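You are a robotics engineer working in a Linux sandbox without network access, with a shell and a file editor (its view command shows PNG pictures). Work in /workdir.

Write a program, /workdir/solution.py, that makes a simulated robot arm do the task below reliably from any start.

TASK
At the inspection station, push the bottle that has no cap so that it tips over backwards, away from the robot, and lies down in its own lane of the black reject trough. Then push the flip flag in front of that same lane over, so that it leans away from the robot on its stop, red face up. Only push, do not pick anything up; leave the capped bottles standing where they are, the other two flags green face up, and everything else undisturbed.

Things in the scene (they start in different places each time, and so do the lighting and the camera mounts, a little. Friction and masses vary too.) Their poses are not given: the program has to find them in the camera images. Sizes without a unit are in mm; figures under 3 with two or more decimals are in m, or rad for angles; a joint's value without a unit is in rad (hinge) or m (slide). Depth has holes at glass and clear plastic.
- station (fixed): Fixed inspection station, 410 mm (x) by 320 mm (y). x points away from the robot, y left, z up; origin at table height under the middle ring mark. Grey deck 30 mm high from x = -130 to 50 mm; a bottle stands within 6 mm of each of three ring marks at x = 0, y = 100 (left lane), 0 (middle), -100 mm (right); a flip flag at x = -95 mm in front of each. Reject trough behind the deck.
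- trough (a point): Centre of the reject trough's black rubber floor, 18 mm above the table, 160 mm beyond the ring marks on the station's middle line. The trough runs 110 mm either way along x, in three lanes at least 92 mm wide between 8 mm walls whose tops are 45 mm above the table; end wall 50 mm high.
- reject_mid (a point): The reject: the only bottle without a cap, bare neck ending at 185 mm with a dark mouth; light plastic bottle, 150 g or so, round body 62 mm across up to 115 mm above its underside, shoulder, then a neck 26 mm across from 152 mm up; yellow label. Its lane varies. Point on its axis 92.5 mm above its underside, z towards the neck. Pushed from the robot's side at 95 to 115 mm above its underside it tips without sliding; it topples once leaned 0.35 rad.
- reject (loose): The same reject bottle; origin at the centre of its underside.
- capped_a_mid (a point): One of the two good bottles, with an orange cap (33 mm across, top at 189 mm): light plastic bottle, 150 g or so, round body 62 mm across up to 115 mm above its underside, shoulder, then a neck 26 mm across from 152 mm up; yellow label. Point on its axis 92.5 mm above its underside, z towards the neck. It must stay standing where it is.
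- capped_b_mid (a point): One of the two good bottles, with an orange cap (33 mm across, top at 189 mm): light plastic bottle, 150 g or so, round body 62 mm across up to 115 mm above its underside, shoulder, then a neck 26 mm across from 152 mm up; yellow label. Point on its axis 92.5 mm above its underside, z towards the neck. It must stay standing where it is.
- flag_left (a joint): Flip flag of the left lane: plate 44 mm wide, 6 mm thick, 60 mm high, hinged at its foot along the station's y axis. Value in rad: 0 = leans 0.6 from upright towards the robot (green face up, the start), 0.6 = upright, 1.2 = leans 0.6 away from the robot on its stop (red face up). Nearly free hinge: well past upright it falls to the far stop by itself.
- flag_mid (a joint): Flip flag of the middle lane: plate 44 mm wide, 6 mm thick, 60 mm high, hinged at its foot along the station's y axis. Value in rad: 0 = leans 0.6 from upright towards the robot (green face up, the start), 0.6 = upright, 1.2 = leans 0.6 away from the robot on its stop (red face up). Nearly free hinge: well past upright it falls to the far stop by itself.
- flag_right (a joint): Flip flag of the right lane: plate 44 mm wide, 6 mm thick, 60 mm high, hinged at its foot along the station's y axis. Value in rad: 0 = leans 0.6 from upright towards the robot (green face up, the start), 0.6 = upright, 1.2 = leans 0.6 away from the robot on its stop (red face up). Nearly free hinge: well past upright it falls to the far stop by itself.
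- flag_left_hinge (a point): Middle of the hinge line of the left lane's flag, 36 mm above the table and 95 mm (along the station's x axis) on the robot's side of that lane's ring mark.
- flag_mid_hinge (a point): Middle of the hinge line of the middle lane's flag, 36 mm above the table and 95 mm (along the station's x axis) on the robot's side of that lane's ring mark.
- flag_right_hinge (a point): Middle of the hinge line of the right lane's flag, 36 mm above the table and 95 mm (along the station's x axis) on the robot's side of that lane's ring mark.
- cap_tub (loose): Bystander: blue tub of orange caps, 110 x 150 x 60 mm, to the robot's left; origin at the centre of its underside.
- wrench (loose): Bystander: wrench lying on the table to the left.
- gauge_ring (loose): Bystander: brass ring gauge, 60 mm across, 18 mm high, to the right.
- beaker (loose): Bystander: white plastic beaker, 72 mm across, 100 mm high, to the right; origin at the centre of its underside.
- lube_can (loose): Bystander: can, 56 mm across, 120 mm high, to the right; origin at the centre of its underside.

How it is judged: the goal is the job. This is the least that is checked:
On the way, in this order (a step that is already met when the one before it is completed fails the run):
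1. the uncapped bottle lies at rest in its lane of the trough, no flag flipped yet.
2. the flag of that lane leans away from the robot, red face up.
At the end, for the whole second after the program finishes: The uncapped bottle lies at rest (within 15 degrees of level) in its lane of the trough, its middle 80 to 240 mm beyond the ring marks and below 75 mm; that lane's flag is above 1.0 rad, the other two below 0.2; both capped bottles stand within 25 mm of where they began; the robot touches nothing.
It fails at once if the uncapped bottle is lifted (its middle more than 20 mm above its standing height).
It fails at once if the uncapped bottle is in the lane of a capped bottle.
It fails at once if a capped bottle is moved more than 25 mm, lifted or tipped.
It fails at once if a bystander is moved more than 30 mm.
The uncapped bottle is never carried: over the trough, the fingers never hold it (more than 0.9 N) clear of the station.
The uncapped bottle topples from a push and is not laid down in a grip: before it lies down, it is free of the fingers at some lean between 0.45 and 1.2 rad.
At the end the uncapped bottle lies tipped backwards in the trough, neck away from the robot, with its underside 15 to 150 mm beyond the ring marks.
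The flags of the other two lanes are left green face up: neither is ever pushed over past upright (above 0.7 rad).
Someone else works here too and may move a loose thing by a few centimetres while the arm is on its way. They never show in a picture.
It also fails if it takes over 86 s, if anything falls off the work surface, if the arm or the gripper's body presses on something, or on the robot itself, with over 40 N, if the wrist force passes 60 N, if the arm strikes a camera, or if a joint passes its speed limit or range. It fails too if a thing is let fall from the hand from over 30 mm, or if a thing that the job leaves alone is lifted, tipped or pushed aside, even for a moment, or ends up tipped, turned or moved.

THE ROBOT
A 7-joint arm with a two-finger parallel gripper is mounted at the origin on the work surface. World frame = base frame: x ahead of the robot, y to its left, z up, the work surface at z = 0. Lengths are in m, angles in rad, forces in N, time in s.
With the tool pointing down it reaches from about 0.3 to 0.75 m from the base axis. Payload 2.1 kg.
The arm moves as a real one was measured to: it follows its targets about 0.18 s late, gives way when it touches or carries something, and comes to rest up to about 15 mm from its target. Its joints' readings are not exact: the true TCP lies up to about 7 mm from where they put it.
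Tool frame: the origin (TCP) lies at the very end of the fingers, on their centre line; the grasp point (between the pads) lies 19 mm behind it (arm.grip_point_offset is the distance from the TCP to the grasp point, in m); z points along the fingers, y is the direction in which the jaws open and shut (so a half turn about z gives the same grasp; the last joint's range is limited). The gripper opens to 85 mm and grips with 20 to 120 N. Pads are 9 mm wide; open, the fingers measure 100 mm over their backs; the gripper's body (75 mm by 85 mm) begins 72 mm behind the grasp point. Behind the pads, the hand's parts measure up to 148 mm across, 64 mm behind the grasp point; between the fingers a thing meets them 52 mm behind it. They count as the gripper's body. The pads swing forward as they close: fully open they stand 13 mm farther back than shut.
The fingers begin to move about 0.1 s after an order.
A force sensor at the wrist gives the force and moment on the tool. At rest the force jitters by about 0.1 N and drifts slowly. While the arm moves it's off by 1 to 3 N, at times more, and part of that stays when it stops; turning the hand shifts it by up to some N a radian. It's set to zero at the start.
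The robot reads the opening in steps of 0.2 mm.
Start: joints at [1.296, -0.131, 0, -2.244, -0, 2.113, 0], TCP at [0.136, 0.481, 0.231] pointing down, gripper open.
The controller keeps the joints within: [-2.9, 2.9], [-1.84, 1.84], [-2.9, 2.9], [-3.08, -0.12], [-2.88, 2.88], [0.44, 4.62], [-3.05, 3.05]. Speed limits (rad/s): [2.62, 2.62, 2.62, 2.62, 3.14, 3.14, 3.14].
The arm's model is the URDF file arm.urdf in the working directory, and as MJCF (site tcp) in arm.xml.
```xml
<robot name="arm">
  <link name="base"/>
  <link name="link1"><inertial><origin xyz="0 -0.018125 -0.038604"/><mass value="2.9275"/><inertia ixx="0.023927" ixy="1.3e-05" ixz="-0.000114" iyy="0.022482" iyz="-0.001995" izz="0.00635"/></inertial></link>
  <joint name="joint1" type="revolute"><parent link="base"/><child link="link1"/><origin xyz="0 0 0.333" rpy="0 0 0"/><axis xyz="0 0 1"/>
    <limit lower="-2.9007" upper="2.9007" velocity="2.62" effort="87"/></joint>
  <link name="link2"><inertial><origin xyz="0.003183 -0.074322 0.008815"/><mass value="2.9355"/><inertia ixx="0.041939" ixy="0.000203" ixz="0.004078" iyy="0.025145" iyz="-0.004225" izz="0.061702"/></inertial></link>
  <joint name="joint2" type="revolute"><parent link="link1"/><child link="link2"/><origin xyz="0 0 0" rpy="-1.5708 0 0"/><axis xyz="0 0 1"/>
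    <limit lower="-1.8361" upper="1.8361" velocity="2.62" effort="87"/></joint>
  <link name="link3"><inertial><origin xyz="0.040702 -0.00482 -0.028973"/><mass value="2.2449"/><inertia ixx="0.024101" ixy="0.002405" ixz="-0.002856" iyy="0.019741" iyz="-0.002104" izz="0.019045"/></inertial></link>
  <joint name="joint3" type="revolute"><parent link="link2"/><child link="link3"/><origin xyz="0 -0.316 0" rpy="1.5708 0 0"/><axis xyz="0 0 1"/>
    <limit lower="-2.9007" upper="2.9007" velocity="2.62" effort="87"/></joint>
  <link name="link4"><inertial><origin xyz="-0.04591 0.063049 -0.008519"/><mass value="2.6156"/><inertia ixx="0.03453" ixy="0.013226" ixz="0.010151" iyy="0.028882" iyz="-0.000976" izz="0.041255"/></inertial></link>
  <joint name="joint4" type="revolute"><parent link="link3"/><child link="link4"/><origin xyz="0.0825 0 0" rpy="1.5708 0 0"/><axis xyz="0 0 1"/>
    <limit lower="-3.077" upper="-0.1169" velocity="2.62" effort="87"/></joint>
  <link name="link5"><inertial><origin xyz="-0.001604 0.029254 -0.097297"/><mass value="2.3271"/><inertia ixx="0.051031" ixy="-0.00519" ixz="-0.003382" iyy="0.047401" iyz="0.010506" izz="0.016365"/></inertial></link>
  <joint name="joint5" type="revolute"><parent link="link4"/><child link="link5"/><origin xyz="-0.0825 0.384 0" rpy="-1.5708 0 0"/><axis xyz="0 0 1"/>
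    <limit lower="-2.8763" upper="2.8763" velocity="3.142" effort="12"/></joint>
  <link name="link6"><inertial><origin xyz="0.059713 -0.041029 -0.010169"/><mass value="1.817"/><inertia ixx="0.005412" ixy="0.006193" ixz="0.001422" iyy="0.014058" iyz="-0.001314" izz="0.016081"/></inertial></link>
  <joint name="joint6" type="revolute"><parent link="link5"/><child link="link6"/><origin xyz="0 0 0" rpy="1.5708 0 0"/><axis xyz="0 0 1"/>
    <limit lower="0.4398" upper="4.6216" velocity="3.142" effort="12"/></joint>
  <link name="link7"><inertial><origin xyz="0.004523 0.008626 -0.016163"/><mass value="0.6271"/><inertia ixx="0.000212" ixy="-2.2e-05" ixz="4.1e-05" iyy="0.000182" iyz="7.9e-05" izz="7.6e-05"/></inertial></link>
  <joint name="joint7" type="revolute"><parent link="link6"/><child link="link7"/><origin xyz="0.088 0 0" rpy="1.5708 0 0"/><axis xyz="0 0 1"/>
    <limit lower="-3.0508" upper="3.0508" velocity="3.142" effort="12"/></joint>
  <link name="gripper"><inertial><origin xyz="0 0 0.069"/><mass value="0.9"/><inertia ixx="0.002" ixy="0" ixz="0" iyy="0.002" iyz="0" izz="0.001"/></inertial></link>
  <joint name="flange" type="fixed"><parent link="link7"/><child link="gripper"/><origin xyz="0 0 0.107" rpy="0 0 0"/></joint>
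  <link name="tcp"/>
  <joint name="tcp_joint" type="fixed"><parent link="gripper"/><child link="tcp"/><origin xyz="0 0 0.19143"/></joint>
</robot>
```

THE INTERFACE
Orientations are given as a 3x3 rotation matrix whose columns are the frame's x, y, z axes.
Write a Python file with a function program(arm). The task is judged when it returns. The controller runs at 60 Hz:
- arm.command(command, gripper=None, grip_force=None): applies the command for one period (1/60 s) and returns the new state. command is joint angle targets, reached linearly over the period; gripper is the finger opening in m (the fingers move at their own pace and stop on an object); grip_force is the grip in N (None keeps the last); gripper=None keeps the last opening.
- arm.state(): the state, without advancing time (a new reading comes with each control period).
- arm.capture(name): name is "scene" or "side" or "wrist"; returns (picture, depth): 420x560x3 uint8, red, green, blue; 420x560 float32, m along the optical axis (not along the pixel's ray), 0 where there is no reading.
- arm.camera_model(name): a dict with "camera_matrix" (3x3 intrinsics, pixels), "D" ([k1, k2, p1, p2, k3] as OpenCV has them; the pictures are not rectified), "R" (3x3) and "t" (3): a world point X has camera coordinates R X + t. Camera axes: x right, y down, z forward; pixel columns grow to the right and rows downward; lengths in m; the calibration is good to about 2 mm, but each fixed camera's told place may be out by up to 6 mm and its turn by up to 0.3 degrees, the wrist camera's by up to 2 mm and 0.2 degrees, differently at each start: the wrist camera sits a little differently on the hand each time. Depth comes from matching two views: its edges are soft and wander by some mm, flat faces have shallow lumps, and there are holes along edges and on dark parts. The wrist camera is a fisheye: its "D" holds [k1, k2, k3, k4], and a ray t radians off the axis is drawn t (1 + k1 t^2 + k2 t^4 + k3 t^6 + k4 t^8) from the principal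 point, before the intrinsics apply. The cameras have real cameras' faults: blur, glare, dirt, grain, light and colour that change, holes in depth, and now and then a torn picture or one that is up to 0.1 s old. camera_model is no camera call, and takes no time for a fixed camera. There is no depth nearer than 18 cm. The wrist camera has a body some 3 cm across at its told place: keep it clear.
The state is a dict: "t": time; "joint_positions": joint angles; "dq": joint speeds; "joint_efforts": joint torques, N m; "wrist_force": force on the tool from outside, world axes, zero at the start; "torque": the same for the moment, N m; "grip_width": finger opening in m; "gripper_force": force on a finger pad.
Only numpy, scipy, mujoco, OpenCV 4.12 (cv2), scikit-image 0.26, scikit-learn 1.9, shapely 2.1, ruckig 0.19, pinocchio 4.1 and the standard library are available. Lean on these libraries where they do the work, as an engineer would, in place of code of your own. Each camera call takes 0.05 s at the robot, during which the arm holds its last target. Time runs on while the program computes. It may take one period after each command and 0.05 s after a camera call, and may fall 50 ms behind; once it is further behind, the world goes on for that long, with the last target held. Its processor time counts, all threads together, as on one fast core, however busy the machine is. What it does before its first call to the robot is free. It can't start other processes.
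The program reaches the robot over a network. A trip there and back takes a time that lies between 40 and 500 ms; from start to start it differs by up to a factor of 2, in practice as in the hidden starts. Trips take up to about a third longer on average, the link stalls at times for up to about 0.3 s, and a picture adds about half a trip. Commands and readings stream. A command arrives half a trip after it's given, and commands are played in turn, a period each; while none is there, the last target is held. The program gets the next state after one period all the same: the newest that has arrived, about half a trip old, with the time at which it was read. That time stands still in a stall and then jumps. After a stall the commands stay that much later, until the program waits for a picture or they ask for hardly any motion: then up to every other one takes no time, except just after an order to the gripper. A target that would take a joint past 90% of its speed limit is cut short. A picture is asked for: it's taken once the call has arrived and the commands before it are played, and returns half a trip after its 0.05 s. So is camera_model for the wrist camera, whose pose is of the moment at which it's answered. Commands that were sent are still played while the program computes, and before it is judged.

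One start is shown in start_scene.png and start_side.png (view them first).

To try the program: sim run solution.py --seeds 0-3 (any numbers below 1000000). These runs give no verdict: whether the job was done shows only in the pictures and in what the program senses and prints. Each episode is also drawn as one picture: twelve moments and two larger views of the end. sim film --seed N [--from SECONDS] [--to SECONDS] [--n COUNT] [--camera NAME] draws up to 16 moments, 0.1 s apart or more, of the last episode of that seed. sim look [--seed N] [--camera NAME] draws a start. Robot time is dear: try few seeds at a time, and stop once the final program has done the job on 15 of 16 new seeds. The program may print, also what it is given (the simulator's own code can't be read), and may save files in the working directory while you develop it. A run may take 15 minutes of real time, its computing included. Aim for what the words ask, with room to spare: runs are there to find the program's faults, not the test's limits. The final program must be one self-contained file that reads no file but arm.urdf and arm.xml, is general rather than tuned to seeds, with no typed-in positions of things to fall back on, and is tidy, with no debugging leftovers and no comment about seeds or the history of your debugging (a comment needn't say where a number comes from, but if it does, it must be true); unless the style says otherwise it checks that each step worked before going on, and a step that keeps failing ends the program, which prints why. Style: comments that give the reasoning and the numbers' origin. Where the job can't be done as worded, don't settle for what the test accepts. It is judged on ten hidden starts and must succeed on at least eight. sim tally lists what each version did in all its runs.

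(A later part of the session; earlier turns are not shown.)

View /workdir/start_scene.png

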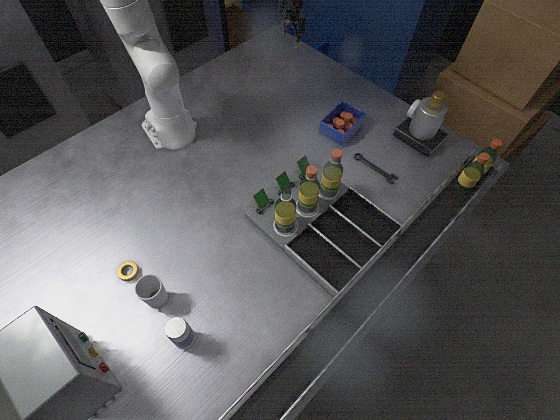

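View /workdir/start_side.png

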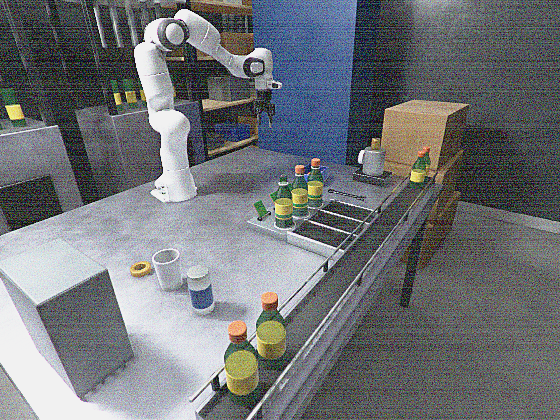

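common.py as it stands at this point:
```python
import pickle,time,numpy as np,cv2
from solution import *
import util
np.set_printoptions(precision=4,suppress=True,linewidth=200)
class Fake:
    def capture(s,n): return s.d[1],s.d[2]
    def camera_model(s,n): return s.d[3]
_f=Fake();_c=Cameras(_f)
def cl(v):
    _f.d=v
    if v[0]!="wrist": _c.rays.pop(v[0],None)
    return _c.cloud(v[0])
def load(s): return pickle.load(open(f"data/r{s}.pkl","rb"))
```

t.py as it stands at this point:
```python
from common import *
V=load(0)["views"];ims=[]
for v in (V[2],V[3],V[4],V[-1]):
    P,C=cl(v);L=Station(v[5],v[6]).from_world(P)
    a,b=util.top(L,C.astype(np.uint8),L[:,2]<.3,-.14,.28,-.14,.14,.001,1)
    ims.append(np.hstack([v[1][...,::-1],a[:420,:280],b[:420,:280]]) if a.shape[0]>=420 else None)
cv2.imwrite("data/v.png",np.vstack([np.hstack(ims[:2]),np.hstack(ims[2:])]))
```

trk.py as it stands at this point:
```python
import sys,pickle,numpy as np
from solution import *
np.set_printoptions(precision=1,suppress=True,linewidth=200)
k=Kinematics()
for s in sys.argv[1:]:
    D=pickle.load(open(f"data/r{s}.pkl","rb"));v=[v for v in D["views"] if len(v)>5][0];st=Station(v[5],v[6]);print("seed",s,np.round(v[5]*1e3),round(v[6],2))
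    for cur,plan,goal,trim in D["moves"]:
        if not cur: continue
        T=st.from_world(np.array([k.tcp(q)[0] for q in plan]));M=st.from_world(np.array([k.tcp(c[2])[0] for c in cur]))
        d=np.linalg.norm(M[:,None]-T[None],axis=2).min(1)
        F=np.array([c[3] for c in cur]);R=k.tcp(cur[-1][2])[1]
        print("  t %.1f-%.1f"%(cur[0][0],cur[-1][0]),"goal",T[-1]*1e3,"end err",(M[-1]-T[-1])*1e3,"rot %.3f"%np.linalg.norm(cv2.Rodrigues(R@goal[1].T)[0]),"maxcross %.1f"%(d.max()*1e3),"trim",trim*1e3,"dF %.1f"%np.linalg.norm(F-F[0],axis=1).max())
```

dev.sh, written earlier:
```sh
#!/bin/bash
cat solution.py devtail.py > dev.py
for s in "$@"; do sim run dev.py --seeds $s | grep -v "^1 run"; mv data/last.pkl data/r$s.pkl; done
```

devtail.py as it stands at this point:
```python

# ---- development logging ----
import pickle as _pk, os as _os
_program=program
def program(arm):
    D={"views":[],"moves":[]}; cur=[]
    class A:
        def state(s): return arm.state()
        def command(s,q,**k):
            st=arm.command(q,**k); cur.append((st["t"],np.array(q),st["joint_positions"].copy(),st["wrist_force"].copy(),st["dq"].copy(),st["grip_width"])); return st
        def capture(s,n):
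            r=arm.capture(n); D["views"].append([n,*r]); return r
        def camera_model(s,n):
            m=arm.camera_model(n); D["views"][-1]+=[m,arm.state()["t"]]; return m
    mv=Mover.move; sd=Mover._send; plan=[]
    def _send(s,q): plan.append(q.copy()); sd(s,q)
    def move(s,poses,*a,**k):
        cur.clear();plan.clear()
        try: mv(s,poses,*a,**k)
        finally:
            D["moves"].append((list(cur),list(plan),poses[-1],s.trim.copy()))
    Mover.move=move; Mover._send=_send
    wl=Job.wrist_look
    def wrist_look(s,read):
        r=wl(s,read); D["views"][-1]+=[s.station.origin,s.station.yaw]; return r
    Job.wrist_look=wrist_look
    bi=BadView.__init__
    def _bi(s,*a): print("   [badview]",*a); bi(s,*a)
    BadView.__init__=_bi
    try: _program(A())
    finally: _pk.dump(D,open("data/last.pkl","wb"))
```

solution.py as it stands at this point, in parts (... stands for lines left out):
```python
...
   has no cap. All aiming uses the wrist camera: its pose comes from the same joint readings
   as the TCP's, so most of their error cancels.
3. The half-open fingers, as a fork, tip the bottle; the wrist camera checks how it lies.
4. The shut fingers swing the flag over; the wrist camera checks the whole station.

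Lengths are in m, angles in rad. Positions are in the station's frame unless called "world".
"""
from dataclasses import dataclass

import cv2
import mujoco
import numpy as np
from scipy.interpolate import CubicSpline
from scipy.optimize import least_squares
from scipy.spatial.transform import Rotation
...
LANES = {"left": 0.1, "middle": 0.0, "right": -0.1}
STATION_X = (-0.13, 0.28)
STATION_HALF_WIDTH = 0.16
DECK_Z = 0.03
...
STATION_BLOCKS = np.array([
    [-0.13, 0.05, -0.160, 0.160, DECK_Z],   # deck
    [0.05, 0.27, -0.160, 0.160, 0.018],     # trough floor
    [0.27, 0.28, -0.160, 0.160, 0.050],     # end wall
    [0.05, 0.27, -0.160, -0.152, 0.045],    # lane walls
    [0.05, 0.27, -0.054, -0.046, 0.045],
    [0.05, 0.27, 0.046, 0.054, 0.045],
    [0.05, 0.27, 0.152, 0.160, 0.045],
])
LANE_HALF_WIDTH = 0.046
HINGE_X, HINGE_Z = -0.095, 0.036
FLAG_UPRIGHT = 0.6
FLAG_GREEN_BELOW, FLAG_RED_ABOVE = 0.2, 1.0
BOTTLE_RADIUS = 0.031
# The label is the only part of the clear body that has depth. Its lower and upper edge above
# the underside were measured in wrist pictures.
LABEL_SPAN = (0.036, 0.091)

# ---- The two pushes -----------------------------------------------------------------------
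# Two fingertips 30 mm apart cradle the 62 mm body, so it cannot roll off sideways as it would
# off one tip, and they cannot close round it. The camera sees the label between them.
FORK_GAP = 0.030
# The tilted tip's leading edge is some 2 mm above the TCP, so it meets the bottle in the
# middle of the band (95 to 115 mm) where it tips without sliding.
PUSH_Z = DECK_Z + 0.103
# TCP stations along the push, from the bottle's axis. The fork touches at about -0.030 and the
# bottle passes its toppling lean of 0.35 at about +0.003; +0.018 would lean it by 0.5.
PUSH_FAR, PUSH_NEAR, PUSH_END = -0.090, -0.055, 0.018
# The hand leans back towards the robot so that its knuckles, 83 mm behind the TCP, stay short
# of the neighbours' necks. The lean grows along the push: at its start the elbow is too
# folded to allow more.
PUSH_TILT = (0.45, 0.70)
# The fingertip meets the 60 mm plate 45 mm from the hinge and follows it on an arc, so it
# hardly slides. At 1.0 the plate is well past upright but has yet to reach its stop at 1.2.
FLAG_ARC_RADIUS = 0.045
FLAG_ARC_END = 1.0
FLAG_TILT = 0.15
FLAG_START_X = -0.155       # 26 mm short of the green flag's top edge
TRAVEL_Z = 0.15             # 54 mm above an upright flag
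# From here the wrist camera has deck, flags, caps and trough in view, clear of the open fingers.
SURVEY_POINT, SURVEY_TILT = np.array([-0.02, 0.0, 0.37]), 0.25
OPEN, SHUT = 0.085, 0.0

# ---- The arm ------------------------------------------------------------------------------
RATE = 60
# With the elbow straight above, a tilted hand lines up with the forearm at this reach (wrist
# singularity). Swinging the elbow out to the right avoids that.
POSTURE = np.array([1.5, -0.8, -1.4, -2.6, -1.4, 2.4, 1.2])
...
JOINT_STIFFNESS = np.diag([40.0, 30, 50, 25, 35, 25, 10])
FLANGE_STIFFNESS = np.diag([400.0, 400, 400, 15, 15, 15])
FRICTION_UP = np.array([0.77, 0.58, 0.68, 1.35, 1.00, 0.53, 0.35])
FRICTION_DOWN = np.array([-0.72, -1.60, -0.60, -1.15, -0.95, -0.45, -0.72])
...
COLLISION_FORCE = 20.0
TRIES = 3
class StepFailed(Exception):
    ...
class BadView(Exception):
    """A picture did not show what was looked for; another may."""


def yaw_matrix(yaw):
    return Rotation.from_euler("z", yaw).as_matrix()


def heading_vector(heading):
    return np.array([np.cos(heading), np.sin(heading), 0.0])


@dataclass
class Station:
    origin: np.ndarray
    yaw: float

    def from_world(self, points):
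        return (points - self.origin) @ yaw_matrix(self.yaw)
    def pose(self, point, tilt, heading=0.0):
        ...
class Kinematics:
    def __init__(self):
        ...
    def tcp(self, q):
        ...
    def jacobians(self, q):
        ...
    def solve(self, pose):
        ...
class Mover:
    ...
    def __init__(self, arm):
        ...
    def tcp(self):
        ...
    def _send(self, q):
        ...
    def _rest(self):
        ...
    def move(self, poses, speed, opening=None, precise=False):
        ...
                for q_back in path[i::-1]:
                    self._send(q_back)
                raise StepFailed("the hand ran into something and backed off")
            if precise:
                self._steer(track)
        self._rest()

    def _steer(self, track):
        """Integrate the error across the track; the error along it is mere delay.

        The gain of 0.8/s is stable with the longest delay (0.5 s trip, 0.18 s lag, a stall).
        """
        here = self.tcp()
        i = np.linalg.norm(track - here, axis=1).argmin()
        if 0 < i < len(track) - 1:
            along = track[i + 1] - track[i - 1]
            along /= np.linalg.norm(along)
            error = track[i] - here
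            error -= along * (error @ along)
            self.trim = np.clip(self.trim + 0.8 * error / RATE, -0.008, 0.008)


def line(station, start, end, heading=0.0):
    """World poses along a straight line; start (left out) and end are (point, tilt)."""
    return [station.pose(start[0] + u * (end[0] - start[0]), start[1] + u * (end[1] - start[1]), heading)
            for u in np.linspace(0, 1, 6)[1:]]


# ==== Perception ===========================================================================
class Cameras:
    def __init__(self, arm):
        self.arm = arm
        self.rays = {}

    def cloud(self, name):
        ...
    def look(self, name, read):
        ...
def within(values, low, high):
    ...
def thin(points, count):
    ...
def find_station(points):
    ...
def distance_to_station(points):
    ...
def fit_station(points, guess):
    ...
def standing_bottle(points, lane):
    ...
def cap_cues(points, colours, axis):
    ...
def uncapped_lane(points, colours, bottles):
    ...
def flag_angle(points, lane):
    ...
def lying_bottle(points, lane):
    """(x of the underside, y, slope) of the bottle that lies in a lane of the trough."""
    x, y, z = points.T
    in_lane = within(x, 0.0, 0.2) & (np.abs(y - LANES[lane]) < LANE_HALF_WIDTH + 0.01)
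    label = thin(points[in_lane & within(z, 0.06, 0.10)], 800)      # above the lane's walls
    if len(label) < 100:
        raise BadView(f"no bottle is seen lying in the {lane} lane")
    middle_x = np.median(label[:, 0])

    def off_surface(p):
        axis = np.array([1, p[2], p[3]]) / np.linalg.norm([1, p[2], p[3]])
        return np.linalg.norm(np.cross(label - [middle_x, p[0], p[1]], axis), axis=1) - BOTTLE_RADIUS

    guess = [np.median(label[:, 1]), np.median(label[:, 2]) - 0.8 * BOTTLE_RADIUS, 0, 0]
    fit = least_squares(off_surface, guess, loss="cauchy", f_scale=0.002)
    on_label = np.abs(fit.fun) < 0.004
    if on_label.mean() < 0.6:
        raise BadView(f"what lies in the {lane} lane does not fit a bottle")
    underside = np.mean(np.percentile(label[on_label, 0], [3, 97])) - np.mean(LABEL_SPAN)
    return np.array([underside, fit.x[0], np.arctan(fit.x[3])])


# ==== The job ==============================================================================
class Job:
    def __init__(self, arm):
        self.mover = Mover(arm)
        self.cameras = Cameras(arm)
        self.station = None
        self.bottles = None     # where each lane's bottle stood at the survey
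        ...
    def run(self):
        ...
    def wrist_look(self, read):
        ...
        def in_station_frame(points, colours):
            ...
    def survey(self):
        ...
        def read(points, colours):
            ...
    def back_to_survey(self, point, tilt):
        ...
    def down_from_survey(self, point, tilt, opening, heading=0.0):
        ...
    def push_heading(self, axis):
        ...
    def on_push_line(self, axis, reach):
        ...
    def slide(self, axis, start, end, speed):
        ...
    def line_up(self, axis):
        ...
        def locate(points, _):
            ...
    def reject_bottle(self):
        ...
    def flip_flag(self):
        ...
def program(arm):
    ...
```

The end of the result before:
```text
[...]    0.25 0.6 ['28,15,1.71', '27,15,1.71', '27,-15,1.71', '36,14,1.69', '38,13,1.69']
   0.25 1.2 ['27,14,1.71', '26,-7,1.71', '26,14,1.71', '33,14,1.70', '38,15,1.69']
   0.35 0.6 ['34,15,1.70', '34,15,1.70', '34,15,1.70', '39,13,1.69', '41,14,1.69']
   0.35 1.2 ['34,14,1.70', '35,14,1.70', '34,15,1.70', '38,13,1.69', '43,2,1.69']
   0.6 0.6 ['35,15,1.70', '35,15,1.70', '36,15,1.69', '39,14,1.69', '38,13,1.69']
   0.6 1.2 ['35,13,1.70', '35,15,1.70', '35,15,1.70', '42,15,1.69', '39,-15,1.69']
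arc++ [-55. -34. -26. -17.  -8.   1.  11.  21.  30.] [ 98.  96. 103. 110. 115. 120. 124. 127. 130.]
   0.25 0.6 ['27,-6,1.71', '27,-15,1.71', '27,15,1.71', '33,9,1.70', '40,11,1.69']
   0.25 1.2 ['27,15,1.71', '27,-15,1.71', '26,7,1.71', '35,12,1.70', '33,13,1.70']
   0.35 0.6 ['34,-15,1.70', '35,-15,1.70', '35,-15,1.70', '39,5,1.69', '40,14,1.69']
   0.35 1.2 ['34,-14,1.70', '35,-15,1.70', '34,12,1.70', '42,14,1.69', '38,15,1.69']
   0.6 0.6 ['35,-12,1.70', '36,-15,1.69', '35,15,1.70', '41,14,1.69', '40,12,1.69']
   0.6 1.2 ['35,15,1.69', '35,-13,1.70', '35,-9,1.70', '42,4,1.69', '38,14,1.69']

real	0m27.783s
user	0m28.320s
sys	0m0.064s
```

```bash
cd /workdir; python - <<'E'
s=open("solution.py").read()
a=s.index("# The tilted tip's leading edge");b=s.index("# The fingertip meets the 60 mm plate")
s=s[:a]+'''# Where the TCP is as the fork touches: 26 mm before the axis (the tips meet the round body
# 15 mm either side of its middle), in the middle of the 95 to 115 mm band in which it tips.
TOUCH_REACH, TOUCH_HEIGHT = -0.026, 0.103
# The bottle topples at a lean of 0.35; the rest is 14 mm of stroke to spare.
PUSH_LEAN = 0.48
# TCP stops before the axis for a look. The far one is clear of a bottle moved by 50 mm.
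LOOK_FAR, LOOK_NEAR = -0.090, -0.055
# The hand leans back towards the robot so that its knuckles stay short of the neighbours. The
# lean grows along the push, as at its start the elbow is too folded to allow much. The least
# of the end tilts that leaves enough room is used.
START_TILT, END_TILTS = 0.5, (0.9, 1.05, 1.2)
# The hand's widest parts in the tool frame: 148 mm across, 83 mm behind the TCP. Their front
# edge is taken to be 14 mm off the hand's middle plane.
KNUCKLES = np.array([[0.014, 0.074, -0.083], [0.014, -0.074, -0.083]])
KNUCKLE_ROOM = 0.008
'''+s[b:]
s=s.replace('''LABEL_SPAN = (0.036, 0.091)
''','''LABEL_SPAN = (0.036, 0.091)
# Radius against height above the underside; 18 mm covers the cap and the collar below it.
BOTTLE_OUTLINE = ([0.125, 0.155], [BOTTLE_RADIUS, 0.018])
UNDERSIDE_RANGE = (0.015, 0.150)    # where the lying bottle's underside must end up, along x
MAX_SLOPE = np.radians(15)
''')
a=s.index("# ==== The job")
s=s[:a]+'''def is_standing(points, lane):
    """Whether anything over a lane's end of the deck is too tall to be a lying bottle or a flag."""
    x, y, z = points.T
    tall = within(x, -0.06, 0.10) & (np.abs(y - LANES[lane]) < 0.04) & within(z, 0.108, 0.235)
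    return tall.sum() > 60


# ==== The job ==============================================================================
class BottlePush:
    """The fork's way to and through a bottle that stands at `axis`."""

    def __init__(self, axis, lane, end_tilt=END_TILTS[0]):
        self.axis = axis
        self.end_tilt = end_tilt
        # Aim at the lane's middle line where the bottle's neck will land, about 0.2 further on.
        self.heading = np.arctan2(LANES[lane] - axis[1], 0.2)
        # To tip, the bottle's near side must rise. Grippy pads that move level hold it down, and
        # it slides. So the fork follows the touched spot's arc about the underside's far rim,
        # from 8 mm short of the touch on.
        lean = np.linspace(-0.08, PUSH_LEAN, 8)
        lever = BOTTLE_RADIUS - TOUCH_REACH
        self.reach = BOTTLE_RADIUS - lever * np.cos(lean) + TOUCH_HEIGHT * np.sin(lean)
        self.height = lever * np.sin(lean) + TOUCH_HEIGHT * np.cos(lean)

    def stop(self, reach):
        """(point, tilt, heading) of the TCP when it is `reach` beyond the axis."""
        forward = np.array([np.cos(self.heading), np.sin(self.heading)])
        point = np.r_[self.axis + reach * forward, DECK_Z + np.interp(reach, self.reach, self.height)]
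        return point, np.interp(reach, [LOOK_FAR, self.reach[-1]], [START_TILT, self.end_tilt]), self.heading

    def stroke(self):
        return [self.stop(reach) for reach in self.reach]

    def knuckle_room(self, neighbour):
        """The least gap between the hand's knuckles and the bottle that stands at `neighbour`."""
        here = Station(np.zeros(3), 0.0)
        poses = [here.pose(*stop) for stop in self.stroke()]
        knuckles = np.vstack([point + KNUCKLES @ turn.T for point, turn in poses])
        radius = np.interp(knuckles[:, 2] - DECK_Z, *BOTTLE_OUTLINE)
        return (np.linalg.norm(knuckles[:, :2] - neighbour, axis=1) - radius).min()


class Job:
    def __init__(self, arm):
        self.mover = Mover(arm)
        self.cameras = Cameras(arm)
        self.station = None
        self.bottles = None     # lane -> (x, y) at which its bottle was last seen standing
        self.lane = None        # the uncapped bottle's lane

    def run(self):
        self.survey()
        self.reject_bottle()
        self.flip_flag()
        self.final_check()

    def go(self, stops, speed, **options):
        """Move through stops, each (point, tilt) or (point, tilt, heading)."""
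        self.mover.move([self.station.pose(*stop) for stop in stops], speed, **options)

    def look(self, read):
        """read(points, colours) on a wrist picture, in the station's frame.

        The frame is fitted anew each time, as the joint readings' error changes with the pose.
        """
        def in_station_frame(points, colours):
            station = fit_station(points, self.station)
            result = read(station.from_world(points), colours)
            self.station = station
            return result
        return self.cameras.look("wrist", in_station_frame)

    def descend(self, stop, opening):
        """From the survey pose back over the bottles' tops, then down in front of them."""
        self.go([*shaft(*stop)[::-1], stop], 0.12, opening=opening)

    def ascend(self, stop):
        self.go([*shaft(*stop), SURVEY], 0.15)
        self.mover.set_fingers(OPEN)

    def survey(self):
        self.station = self.cameras.look("scene", lambda points, _: find_station(points))
        # The start is higher than the bottles and the swing to the survey pose only rises.
        self.go([SURVEY], 0.25)

        def read(points, colours):
            bottles = {lane: standing_bottle(points, lane) for lane in LANES}
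            return bottles, uncapped_lane(points, colours, bottles)

        # Pushing the wrong bottle cannot be undone, so two pictures must agree.
        _, first = self.look(read)
        self.bottles, self.lane = self.look(read)
        if self.lane != first:
            raise StepFailed("two pictures disagree on which bottle has no cap")
        print(f"the uncapped bottle is in the {self.lane} lane")

    # ---- The bottle ----
    def plan_push(self):
        neighbours = [axis for lane, axis in self.bottles.items() if lane != self.lane]
        for end_tilt in END_TILTS:
            push = BottlePush(self.bottles[self.lane], self.lane, end_tilt)
            if min(push.knuckle_room(axis) for axis in neighbours) > KNUCKLE_ROOM:
                return push
        raise StepFailed("the hand cannot push the bottle without touching a capped one")

    def bottle_has_moved(self):
        """Look again where the bottles stand, and tell whether the uncapped one has been moved."""
        def read(points, _):
            seen = {self.lane: standing_bottle(points, self.lane)}
            for lane in LANES.keys() - {self.lane}:
                with suppress(BadView):     # from close by, the hand may hide a neighbour
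                    seen[lane] = standing_bottle(points, lane)
            return seen

        before = self.bottles[self.lane]
        self.bottles.update(self.look(read))
        # Looks from different poses differ by up to 4 mm with nothing moved.
        return np.linalg.norm(self.bottles[self.lane] - before) > 0.007

    def line_up(self):
        """From the far stop to the near one, starting over if someone moves the bottle."""
        for _ in range(TRIES):
            if not self.bottle_has_moved():
                self.go([self.plan_push().stop(LOOK_NEAR)], 0.03, precise=True)
                if not self.bottle_has_moved():
                    return
            print("the bottle has been moved; lining up again")
            self.go([self.plan_push().stop(LOOK_FAR)], 0.05)
        raise StepFailed("the bottle's place keeps changing")

    def reject_bottle(self):
        for _ in range(TRIES):
            self.descend(self.plan_push().stop(LOOK_FAR), FORK_GAP)
            self.line_up()
            push = self.plan_push()
            self.go(push.stroke(), 0.04, precise=True)
            # Back out the way the hand came, which is known to be clear of the neighbours.
            way_back = [push.stop(reach) for reach in np.linspace(push.reach[-1], LOOK_FAR, 6)[1:]]
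            self.go(way_back, 0.08)
            self.ascend(way_back[-1])
            if not self.look(lambda points, _: is_standing(points, self.lane)):
                self.await_bottle_at_rest()
                print("the bottle lies in its lane")
                return
            print("the bottle still stands")
            self.bottles[self.lane] = self.look(lambda points, _: standing_bottle(points, self.lane))
        raise StepFailed("the bottle does not tip over")

    def await_bottle_at_rest(self):
        """It may roll between the lane's walls a while, and the flag must wait for it."""
        places = []
        for _ in range(12):
            places.append(self.look(lambda points, _: lying_bottle(points, self.lane)))
            # Three pictures, so that two either side of a turning point cannot deceive.
            if len(places) >= 3 and np.ptp(np.array(places[-3:])[:, 1]) < 0.002:
                check_lying(places[-1])
                return
        raise StepFailed("the bottle does not come to rest")

    # ---- The flag ----
    def flip_flag(self):
        y = LANES[self.lane]
        # The TCP trails the plate's middle by half the plate (3 mm) and half the pad (4.5 mm).
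        arc = [np.array([HINGE_X + FLAG_ARC_RADIUS * np.sin(lean) - 0.0075, y,
                         HINGE_Z + FLAG_ARC_RADIUS * np.cos(lean)])
               for lean in np.linspace(0, FLAG_ARC_END, 6) - FLAG_UPRIGHT]
        start = np.array([FLAG_START_X, y, arc[0][2]])
        # Straight up from the arc's end: going back would catch a flag that had not fallen.
        clear = np.array([arc[-1][0], y, FLAG_CLEAR_Z])
        for _ in range(TRIES):
            self.descend((start, FLAG_TILT), SHUT)
            self.go([(point, FLAG_TILT) for point in arc], 0.035, precise=True)
            self.go([(clear, FLAG_TILT)], 0.08)
            self.ascend((clear, FLAG_TILT))
            if self.look(lambda points, _: flag_angle(points, self.lane)) > FLAG_RED_ABOVE:
                print("the flag is red face up")
                return
            print("the flag has not gone over")
        raise StepFailed("the flag does not go over")

    def final_check(self):
        others = [lane for lane in LANES if lane != self.lane]

        def read(points, _):
            return (lying_bottle(points, self.lane),
                    {lane: (flag_angle(points, lane), standing_bottle(points, lane)) for lane in others})

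        place, rest = self.look(read)
        check_lying(place)
        for lane, (flag, axis) in rest.items():
            if flag > FLAG_GREEN_BELOW:
                raise StepFailed(f"the {lane} flag is not green face up")
            if np.linalg.norm(axis - self.bottles[lane]) > 0.01:
                raise StepFailed(f"the {lane} bottle no longer stands where it did")
        print("done: the other flags are green and the capped bottles stand where they did")


def shaft(point, tilt, heading=0.0):
    """Stops that lead up from one in front of the bottles to 51 mm above their caps.

    They draw back 20 mm and straighten the hand to the survey's tilt on the way.
    """
    top = np.array([point[0] - 0.02, point[1], 0.27])
    return [(point + u * (top - point), tilt + u * (SURVEY[1] - tilt), heading) for u in (0.25, 0.5, 0.75, 1.0)]


def check_lying(place):
    underside, _, slope = place
    if not within(underside, *UNDERSIDE_RANGE) or abs(slope) > MAX_SLOPE:
        raise StepFailed(f"the bottle lies badly: underside {underside * 1000:.0f} mm beyond the "
                         f"ring marks, {abs(np.degrees(slope)):.0f} degrees off level")


def program(arm):
    try:
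        Job(arm).run()
    except StepFailed as failure:
        print(f"stopped: {failure}")
'''
a=s.index("def line(station");b=s.index("# ==== Perception")
s=s[:a]+s[b:]
a=s.index("def heading_vector");b=s.index("@dataclass")
s=s[:a]+s[b:]
s=s.replace("from dataclasses","from contextlib import suppress\nfrom dataclasses")
s=s.replace("TRAVEL_Z = 0.15             # 54","FLAG_CLEAR_Z = 0.12         # 24")
s=s.replace("SURVEY_POINT, SURVEY_TILT = np.array([-0.02, 0.0, 0.37]), 0.25","SURVEY = (np.array([-0.02, 0.0, 0.37]), 0.25)    # TCP point, tilt")
s=s.replace('''    def _steer(''','''    def set_fingers(self, opening):
        self.opening = opening
        self._rest()

    def _steer(''')
s=s.replace('''    if on_label.mean() < 0.6:
''','''    if on_label.mean() < 0.6 or abs(fit.x[0] - LANES[lane]) > LANE_HALF_WIDTH:
''')
open("solution.py","w").write(s)
s=open("devtail.py").read()
s=s.replace("Job.wrist_look","Job.look").replace("r=wl(s,read);","r=wl(s,read); print('     ',round(arm.state()['t'],1),str(r).replace('array','').replace('np.float64',''));")
s=s.replace("    D={","    np.set_printoptions(precision=4,suppress=True)\n    D={")
open("devtail.py","w").write(s)
E
cat > t.py <<'E'
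from common import *
import itertools
k=Kinematics();bad=0
for x,y,a,l in itertools.product([.52,.56,.66],[-.12,.12],[-.3,.3],LANES):
    st=Station(np.array([x,y,0]),a)
    for et in END_TILTS:
        p=BottlePush(np.array([0,LANES[l]]),l,et)
        stops=[SURVEY,p.stop(LOOK_FAR),p.stop(LOOK_NEAR),*p.stroke(),*shaft(*p.stop(LOOK_FAR)),(np.array([-.155,LANES[l],.073]),.15),*shaft(np.array([-.155,LANES[l],.073]),.15)]
        for i,s in enumerate(stops):
            try: k.solve(st.pose(*s))
            except StepFailed as e: print(x,y,a,l,et,i,e)
for ax in ([0,0],[.006,.006],[0,.03],[.03,0],[.02,.02],[-.02,.02]):
    print(ax,[round(BottlePush(np.array(ax),"middle",et).knuckle_room(np.array([0,.1]))*1e3,1) for et in END_TILTS])
q0=np.array([1.296,-.131,0,-2.244,0,2.113,0]);q1=k.solve(Station(np.array([.6,-.1,0]),-.2).pose(*SURVEY))
print(np.array([k.tcp(q0+u*(q1-q0))[0] for u in np.linspace(0,1,8)]))
E
python t.py
```

```text
0.52 -0.12 -0.3 middle 1.2 9 the world point [ 0.538 -0.125  0.147] is out of reach
0.52 -0.12 -0.3 middle 1.2 10 the world point [ 0.547 -0.128  0.148] is out of reach
0.52 -0.12 -0.3 right 1.2 9 the world point [ 0.508 -0.221  0.147] is out of reach
0.52 -0.12 -0.3 right 1.2 10 the world point [ 0.517 -0.224  0.148] is out of reach
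0.52 0.12 0.3 left 1.2 9 the world point [0.508 0.221 0.147] is out of reach
0.52 0.12 0.3 left 1.2 10 the world point [0.517 0.224 0.148] is out of reach
0.52 0.12 0.3 middle 1.2 9 the world point [0.538 0.125 0.147] is out of reach
0.52 0.12 0.3 middle 1.2 10 the world point [0.547 0.128 0.148] is out of reach
0.52 0.12 0.3 right 1.2 10 the world point [0.576 0.033 0.148] is out of reach
0.56 -0.12 -0.3 middle 1.2 9 the world point [ 0.578 -0.125  0.147] is out of reach
0.56 -0.12 -0.3 middle 1.2 10 the world point [ 0.587 -0.128  0.148] is out of reach
0.56 -0.12 -0.3 right 1.2 9 the world point [ 0.548 -0.221  0.147] is out of reach
0.56 -0.12 -0.3 right 1.2 10 the world point [ 0.557 -0.224  0.148] is out of reach
0.56 0.12 0.3 left 1.2 9 the world point [0.548 0.221 0.147] is out of reach
0.56 0.12 0.3 left 1.2 10 the world point [0.557 0.224 0.148] is out of reach
0.56 0.12 0.3 middle 1.2 9 the world point [0.578 0.125 0.147] is out of reach
0.56 0.12 0.3 middle 1.2 10 the world point [0.587 0.128 0.148] is out of reach
0.56 0.12 0.3 right 1.2 10 the world point [0.616 0.033 0.148] is out of reach
0.66 -0.12 -0.3 middle 1.2 10 the world point [ 0.687 -0.128  0.148] is out of reach
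0.66 -0.12 -0.3 right 1.2 10 the world point [ 0.657 -0.224  0.148] is out of reach
0.66 0.12 0.3 left 1.2 10 the world point [0.657 0.224 0.148] is out of reach
0.66 0.12 0.3 middle 1.2 10 the world point [0.687 0.128 0.148] is out of reach
[0, 0] [np.float64(20.4), np.float64(27.2), np.float64(33.4)]
[0.006, 0.006] [np.float64(9.8), np.float64(16.5), np.float64(22.6)]
[0, 0.03] [np.float64(0.6), np.float64(9.1), np.float64(16.2)]
[0.03, 0] [np.float64(8.1), np.float64(8.9), np.float64(11.7)]
[0.02, 0.02] [np.float64(-14.4), np.float64(-8.1), np.float64(-1.2)]
[-0.02, 0.02] [np.float64(23.0), np.float64(31.6), np.float64(38.7)]
[[ 0.1357  0.4813  0.2312]
 [ 0.2296  0.4563  0.3004]
 [ 0.3182  0.4056  0.364 ]
 [ 0.3987  0.331   0.4142]
 [ 0.468   0.2366  0.4438]
 [ 0.5233  0.1287  0.4475]
 [ 0.5616  0.0152  0.4227]
 [ 0.5804 -0.096   0.37  ]]
```

```bash
cd /workdir; sed -i 's/(0.9, 1.05, 1.2)/(0.9, 1.0, 1.1)/' solution.py; python t.py | head -12; ./dev.sh 0 1; python trk.py 0 1
```

```text
[0, 0] [np.float64(20.4), np.float64(25.0), np.float64(29.4)]
[0.006, 0.006] [np.float64(9.8), np.float64(14.2), np.float64(18.6)]
[0, 0.03] [np.float64(0.6), np.float64(6.4), np.float64(11.6)]
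[0.03, 0] [np.float64(8.1), np.float64(8.3), np.float64(9.7)]
[0.02, 0.02] [np.float64(-14.4), np.float64(-10.6), np.float64(-5.7)]
[-0.02, 0.02] [np.float64(23.0), np.float64(28.8), np.float64(34.1)]
[[ 0.1357  0.4813  0.2312]
 [ 0.2296  0.4563  0.3004]
 [ 0.3182  0.4056  0.364 ]
 [ 0.3987  0.331   0.4142]
 [ 0.468   0.2366  0.4438]
 [ 0.5233  0.1287  0.4475]
seed 0: ran (37.14 s, 0.72 s of it while the program computed)
  peaks (forces smoothed over 0.04 s; joint_speed as a share of its limit): {'wrist_N': 1.57, 'joint_speed': 0.28}
  printed:
          4.9 ({'left': ([0.0003, 0.1031]), 'middle': ([-0.0025,  0.0036]), 'right': ([ 0.0007, -0.1021])}, 'middle')
          5.6 ({'left': ([0.0004, 0.1034]), 'middle': ([-0.0022,  0.0043]), 'right': ([ 0.0014, -0.1021])}, 'middle')
    the uncapped bottle is in the middle lane
          9.3 {'middle': ([-0.0013,  0.0069]), 'right': ([ 0.0018, -0.1001]), 'left': ([0.0014, 0.106 ])}
          11.6 {'middle': ([-0.0013,  0.004 ]), 'right': ([ 0.0019, -0.1029]), 'left': ([0.0015, 0.1031])}
          20.9 False
          21.5 [0.0603 0.0029 0.0137]
          22.2 [ 0.0604  0.0027 -0.0026]
          22.8 [0.0607 0.0028 0.0038]
    the bottle lies in its lane
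          34.9 1.1852221716182167
    the flag is red face up
          35.6 (([0.0609, 0.0034, 0.0116]), {'left': ((-0.06041790283973332), ([0.0005, 0.1041])), 'right': ((-0.04323376038514211), ([ 0.0005, -0.1022]))})
    done: the other flags are green and the capped bottles stand where they did
seed 0 drawn, picture: /workdir/pics/film_13_0.png
seed 1: ran (35.89 s, 0.78 s of it while the program computed)
  peaks (forces smoothed over 0.04 s; joint_speed as a share of its limit): {'wrist_N': 1.31, 'joint_speed': 0.28}
  printed:
          4.3 ({'left': ([-0.0041,  0.0997]), 'middle': ([-0.0007, -0.004 ]), 'right': ([-0.0036, -0.0977])}, 'left')
          4.9 ({'left': ([-0.0034,  0.1003]), 'middle': ([-0.0011, -0.0035]), 'right': ([-0.0044, -0.0975])}, 'left')
    the uncapped bottle is in the left lane
          8.7 {'left': ([-0.0034,  0.0984]), 'right': ([-0.0028, -0.0989]), 'middle': ([-0.0007, -0.0045])}
          10.8 {'left': ([-0.0032,  0.0986]), 'right': ([-0.0026, -0.0983]), 'middle': ([-0.0008, -0.0045])}
          19.9 False
          20.5 [0.074  0.0966 0.0128]
          21.1 [0.0743 0.097  0.0147]
          21.6 [0.0742 0.097  0.0172]
    the bottle lies in its lane
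          33.8 1.1850990387580713
    the flag is red face up
          34.4 (([0.0743, 0.0968, 0.0069]), {'middle': ((-0.05507548195673691), ([-0.0022, -0.0031])), 'right': ((-0.06340070618260803), ([-0.0047, -0.0975]))})
    done: the other flags are green and the capped bottles stand where they did
seed 1 drawn, picture: /workdir/pics/film_14_1.png
seed 0 [608. -56.   5.] -0.2
  t 0.6-4.1 goal [-30.4   2.4 371.3] end err [ 0.   1.4 -0.4] rot 0.002 maxcross 5.2 trim [0. 0. 0.] dF 10.6
  t 5.6-8.6 goal [-92.6   5.9 128.3] end err [-2.2  1.5 -0.7] rot 0.003 maxcross 7.5 trim [0. 0. 0.] dF 3.1
  t 9.3-10.9 goal [-62.    7.1 125.9] end err [-0.9  1.1  0.1] rot 0.003 maxcross 2.8 trim [-0.  -0.1 -0.2] dF 2.0
  t 11.7-14.4 goal [ 20.6   4.9 145. ] end err [-0.9  1.2 -0.1] rot 0.004 maxcross 1.3 trim [ 0.2  0.2 -0.8] dF 3.5
  t 14.4-16.6 goal [-97.4   6.6 125.5] end err [-0.6  1.3 -0.9] rot 0.002 maxcross 4.8 trim [ 0.2  0.2 -0.8] dF 3.9
  t 16.6-19.4 goal [-26.1   1.2 367.3] end err [0.6 1.4 0.1] rot 0.006 maxcross 2.9 trim [ 0.2  0.2 -0.8] dF 3.8
  t 22.9-26.6 goal [-155.2   -0.9   73.2] end err [0.4 1.4 0.3] rot 0.004 maxcross 4.2 trim [ 0.2  0.2 -0.8] dF 3.2
  t 26.6-29.4 goal [-85.2  -0.7  77.5] end err [ 0.3  0.1 -0.1] rot 0.007 maxcross 1.5 trim [ 0.  -0.4 -1.9] dF 1.9
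  t 29.4-30.6 goal [-85.2  -0.7 120. ] end err [ 1.9 -0.3  0.9] rot 0.009 maxcross 2.3 trim [ 0.  -0.4 -1.9] dF 2.0
  t 30.6-33.3 goal [-20.2  -0.5 370. ] end err [-0.   0.7 -0.7] rot 0.007 maxcross 5.2 trim [ 0.  -0.4 -1.9] dF 3.5
seed 1 [601.  95.   3.] 0.17
  t 0.6-3.7 goal [-26.3   6.6 365.6] end err [ 0.4  1.3 -0.7] rot 0.003 maxcross 7.3 trim [0. 0. 0.] dF 6.5
  t 4.9-8.1 goal [-93.8  99.4 128.3] end err [-2.4  1.  -0.8] rot 0.003 maxcross 7.3 trim [0. 0. 0.] dF 4.0
  t 8.7-10.3 goal [-63.1 101.5 127.2] end err [-0.7  0.6 -0.2] rot 0.003 maxcross 2.7 trim [-0.1  0.3 -0.3] dF 1.6
  t 10.9-13.6 goal [ 19.6 102.4 146.4] end err [-1.   1.2 -0.6] rot 0.004 maxcross 1.4 trim [-0.1  0.7 -0.7] dF 2.1
  t 13.6-15.8 goal [-98.4 100.7 126.9] end err [-0.2  0.6 -1. ] rot 0.005 maxcross 5.5 trim [-0.1  0.7 -0.7] dF 2.5
  t 15.8-18.6 goal [-24.4   3.3 368.7] end err [ 0.4 -1.5 -1.1] rot 0.004 maxcross 2.3 trim [-0.1  0.7 -0.7] dF 4.2
  t 21.6-25.5 goal [-154.3  101.    73.2] end err [0.7 1.4 0.4] rot 0.004 maxcross 4.4 trim [-0.1  0.7 -0.7] dF 3.1
  t 25.5-28.1 goal [-84.3 100.9  77.5] end err [ 0.3  0.6 -0.2] rot 0.006 maxcross 1.6 trim [-0.2  0.4 -1.9] dF 2.4
  t 28.1-29.3 goal [-84.3 100.9 120. ] end err [2.1 0.3 1.1] rot 0.008 maxcross 2.8 trim [-0.2  0.4 -1.9] dF 1.8
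  t 29.3-32.3 goal [-19.5   0.8 370. ] end err [ 0.   1.3 -1.2] rot 0.005 maxcross 5.8 trim [-0.2  0.4 -1.9] dF 3.8
```

View /workdir/pics/film_14_1.png

```bash
cd /workdir; sim film --seed 1 --from 12.2 --to 14.4 --n 12 --camera wrist; cat > t.py <<'E'
from common import *
ims=[]
for s in (0,1):
    v=load(s)["views"][-1]
    P,C=cl(v);L=Station(v[5],v[6]).from_world(P)
    a,b=util.top(L,C.astype(np.uint8),L[:,2]<.3,-.14,.2801,-.16,.16,.001,1)
    ims.append(np.hstack([v[1][...,::-1],a[:420],b[:420]]))
    u,y,_=lying_bottle(L,["middle","left"][s])
    k=(abs(L[:,1]-y)<.02)&within(L[:,0],u+.11,u+.2)&within(L[:,2],.04,.075);print(k.sum(),np.percentile(L[k]-[u,y,0],[5,50,95],axis=0) if k.any() else 0)
cv2.imwrite("data/v.png",np.vstack(ims))
E
python t.py
```

View /workdir/data/v.png

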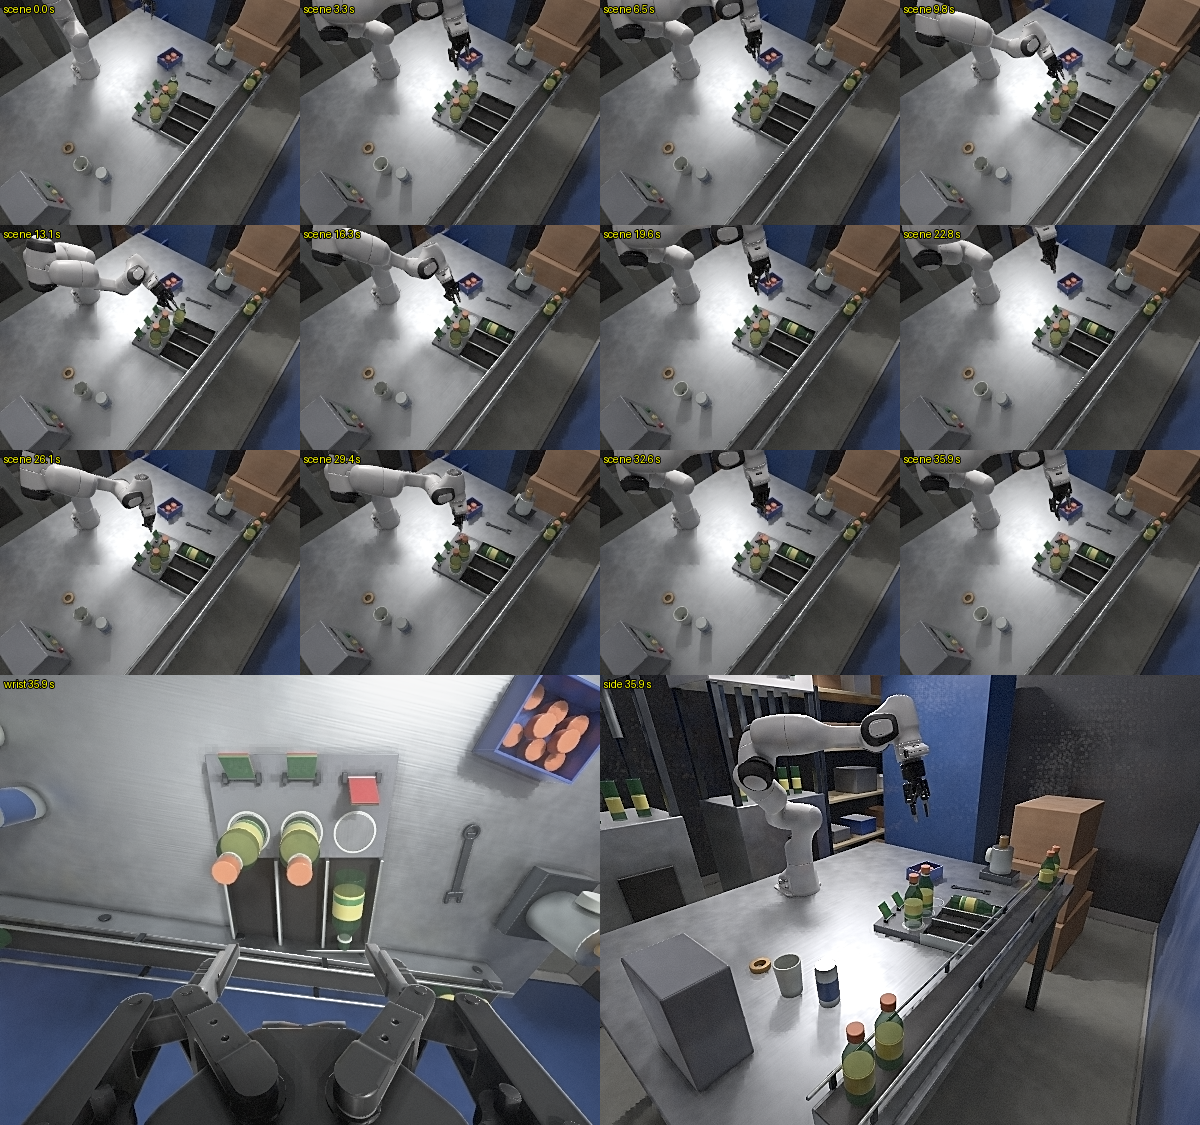

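```text
picture: /workdir/pics/part_1_1.png
221 [[ 0.1585 -0.0117  0.0441]
 [ 0.1967  0.008   0.0631]
 [ 0.1996  0.0191  0.0733]]
77 [[ 0.159  -0.0193  0.0419]
 [ 0.1946 -0.0124  0.0518]
 [ 0.1989  0.0187  0.0666]]
```

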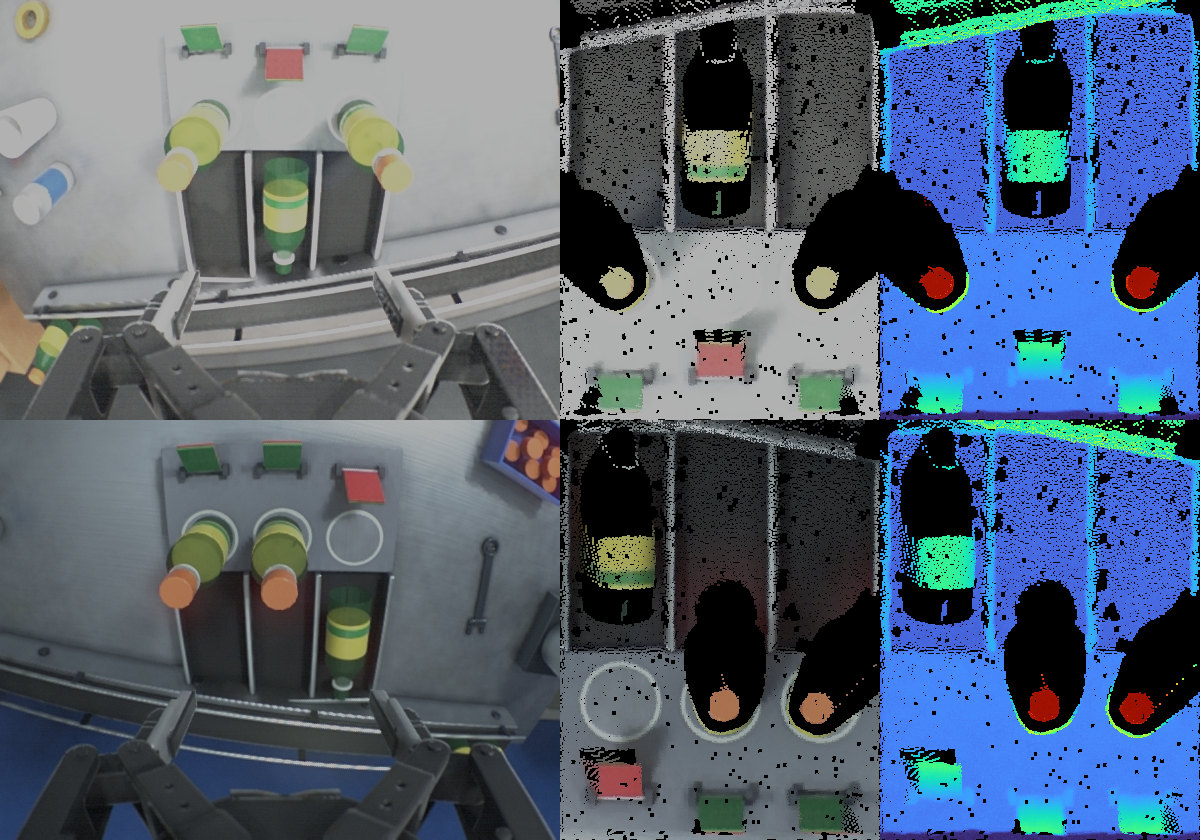

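View /workdir/pics/part_1_1.png

```bash
cd /workdir; ./dev.sh 2 3 5 6 | cut -c1-190
```

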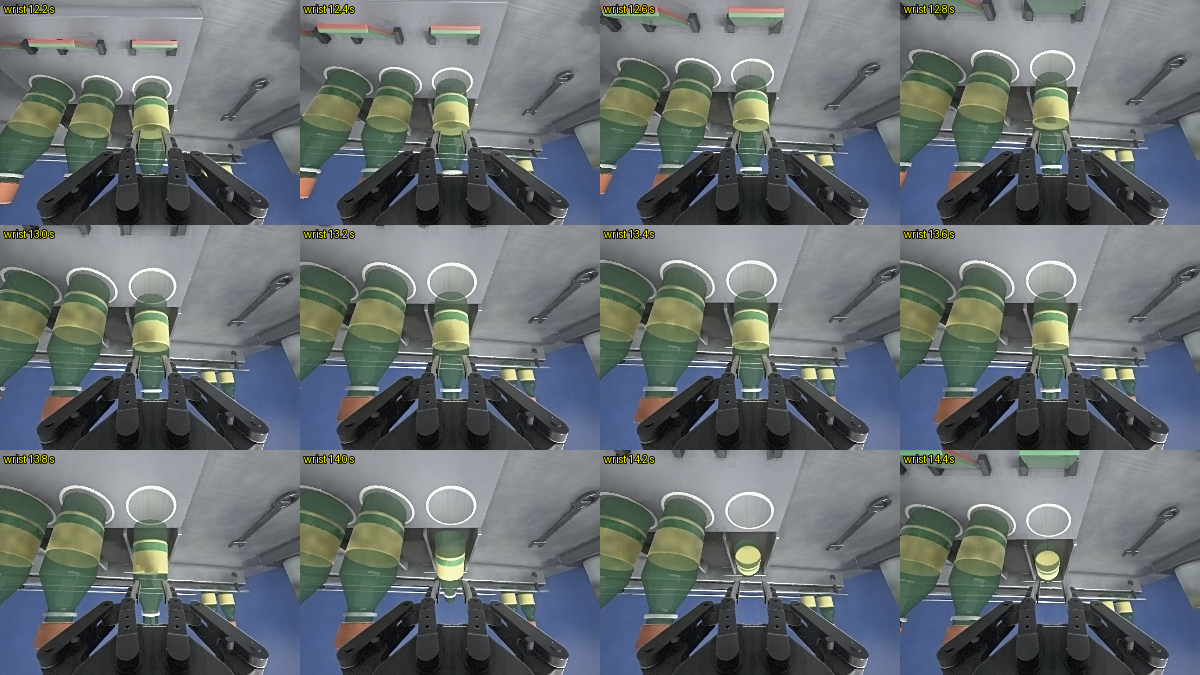

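```text
seed 2: ran (23.07 s, 0.61 s of it while the program computed)
  peaks (forces smoothed over 0.04 s; joint_speed as a share of its limit): {'wrist_N': 0.85, 'joint_speed': 0.28}
  printed:
          4.9 ({'left': ([-0.0009,  0.1011]), 'middle': ([-0.004 ,  0.0004]), 'right': ([-0.0015, -0.0998])}, 'middle')
          5.6 ({'left': ([-0.0007,  0.1014]), 'middle': ([-0.0043,  0.0009]), 'right': ([-0.0021, -0.0996])}, 'middle')
    the uncapped bottle is in the middle lane
          9.3 {'middle': ([-0.0036, -0.0005]), 'right': ([-0.0017, -0.1006]), 'left': ([-0.0002,  0.0999])}
          11.7 {'middle': ([-0.0035,  0.0008]), 'right': ([-0.0017, -0.0991]), 'left': ([-0.0001,  0.1014])}
          20.9 True
    the bottle still stands
          21.6 [0.0365 0.0014]
    stopped: the hand cannot push the bottle without touching a capped one
seed 2 drawn, picture: /workdir/pics/film_15_2.png
seed 3: ran (22.91 s, 0.6 s of it while the program computed)
  peaks (forces smoothed over 0.04 s; joint_speed as a share of its limit): {'wrist_N': 1.02, 'joint_speed': 0.28}
  printed:
          4.7 ({'left': ([-0.0053,  0.0995]), 'middle': ([ 0.0006, -0.0026]), 'right': ([-0.0026, -0.0994])}, 'right')
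          5.2 ({'left': ([-0.0054,  0.0994]), 'middle': ([ 0.0007, -0.003 ]), 'right': ([-0.003, -0.099])}, 'right')
    the uncapped bottle is in the right lane
          9.2 {'right': ([-0.002 , -0.0989]), 'middle': ([ 0.0011, -0.0027]), 'left': ([-0.0054,  0.1001])}
          11.4 {'right': ([-0.0021, -0.0987]), 'middle': ([ 0.001 , -0.0026]), 'left': ([-0.0053,  0.1003])}
          20.9 True
    the bottle still stands
          21.4 [ 0.0357 -0.1016]
    stopped: the hand cannot push the bottle without touching a capped one
seed 3 drawn, picture: /workdir/pics/film_16_3.png
seed 5: ran (23.23 s, 0.64 s of it while the program computed)
  peaks (forces smoothed over 0.04 s; joint_speed as a share of its limit): {'wrist_N': 0.94, 'joint_speed': 0.28}
  printed:
          4.7 ({'left': ([-0.0067,  0.0991]), 'middle': ([-0.0064,  0.0035]), 'right': ([-0.0028, -0.0954])}, 'middle')
          5.4 ({'left': ([-0.0069,  0.0985]), 'middle': ([-0.0061,  0.0036]), 'right': ([-0.0026, -0.096 ])}, 'middle')
    the uncapped bottle is in the middle lane
          9.2 {'middle': ([-0.0061,  0.0057]), 'right': ([-0.0023, -0.0938]), 'left': ([-0.0062,  0.1006])}
          11.6 {'middle': ([-0.006 ,  0.0038]), 'right': ([-0.0022, -0.0958]), 'left': ([-0.0061,  0.0987])}
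          21.1 True
    the bottle still stands
          21.7 [0.0386 0.0044]
    stopped: the hand cannot push the bottle without touching a capped one
seed 5 drawn, picture: /workdir/pics/film_17_5.png
seed 6: ran (37.3 s, 0.9 s of it while the program computed)
  peaks (forces smoothed over 0.04 s; joint_speed as a share of its limit): {'wrist_N': 4.14, 'joint_speed': 0.29}
  printed:
          5.0 ({'left': ([0.0033, 0.1016]), 'middle': ([ 0.0002, -0.0024]), 'right': ([-0.0072, -0.0957])}, 'middle')
          5.7 ({'left': ([0.0034, 0.1023]), 'middle': ([ 0.0003, -0.0017]), 'right': ([-0.0073, -0.0945])}, 'middle')
    the uncapped bottle is in the middle lane
          9.4 {'middle': ([ 0.0003, -0.0038]), 'left': ([0.0034, 0.0999]), 'right': ([-0.0065, -0.0965])}
          11.7 {'middle': ([ 0.0004, -0.0022]), 'left': ([0.0034, 0.1017]), 'right': ([-0.0064, -0.095 ])}
          21.1 False
          21.7 [0.0655 0.0149 0.0009]
          22.4 [0.0659 0.0152 0.0087]
          23.1 [ 0.0656  0.0156 -0.0089]
    the bottle lies in its lane
          35.1 1.1822110297851813
    the flag is red face up
          35.8 (([ 0.065 ,  0.0152, -0.0079]), {'left': ((-0.07140363595548001), ([0.0017, 0.101 ])), 'right': ((-0.0685029309674929), ([-0.0069, -0.0961]))})
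    done: the other flags are green and the capped bottles stand where they did
seed 6 drawn, picture: /workdir/pics/film_18_6.png
```

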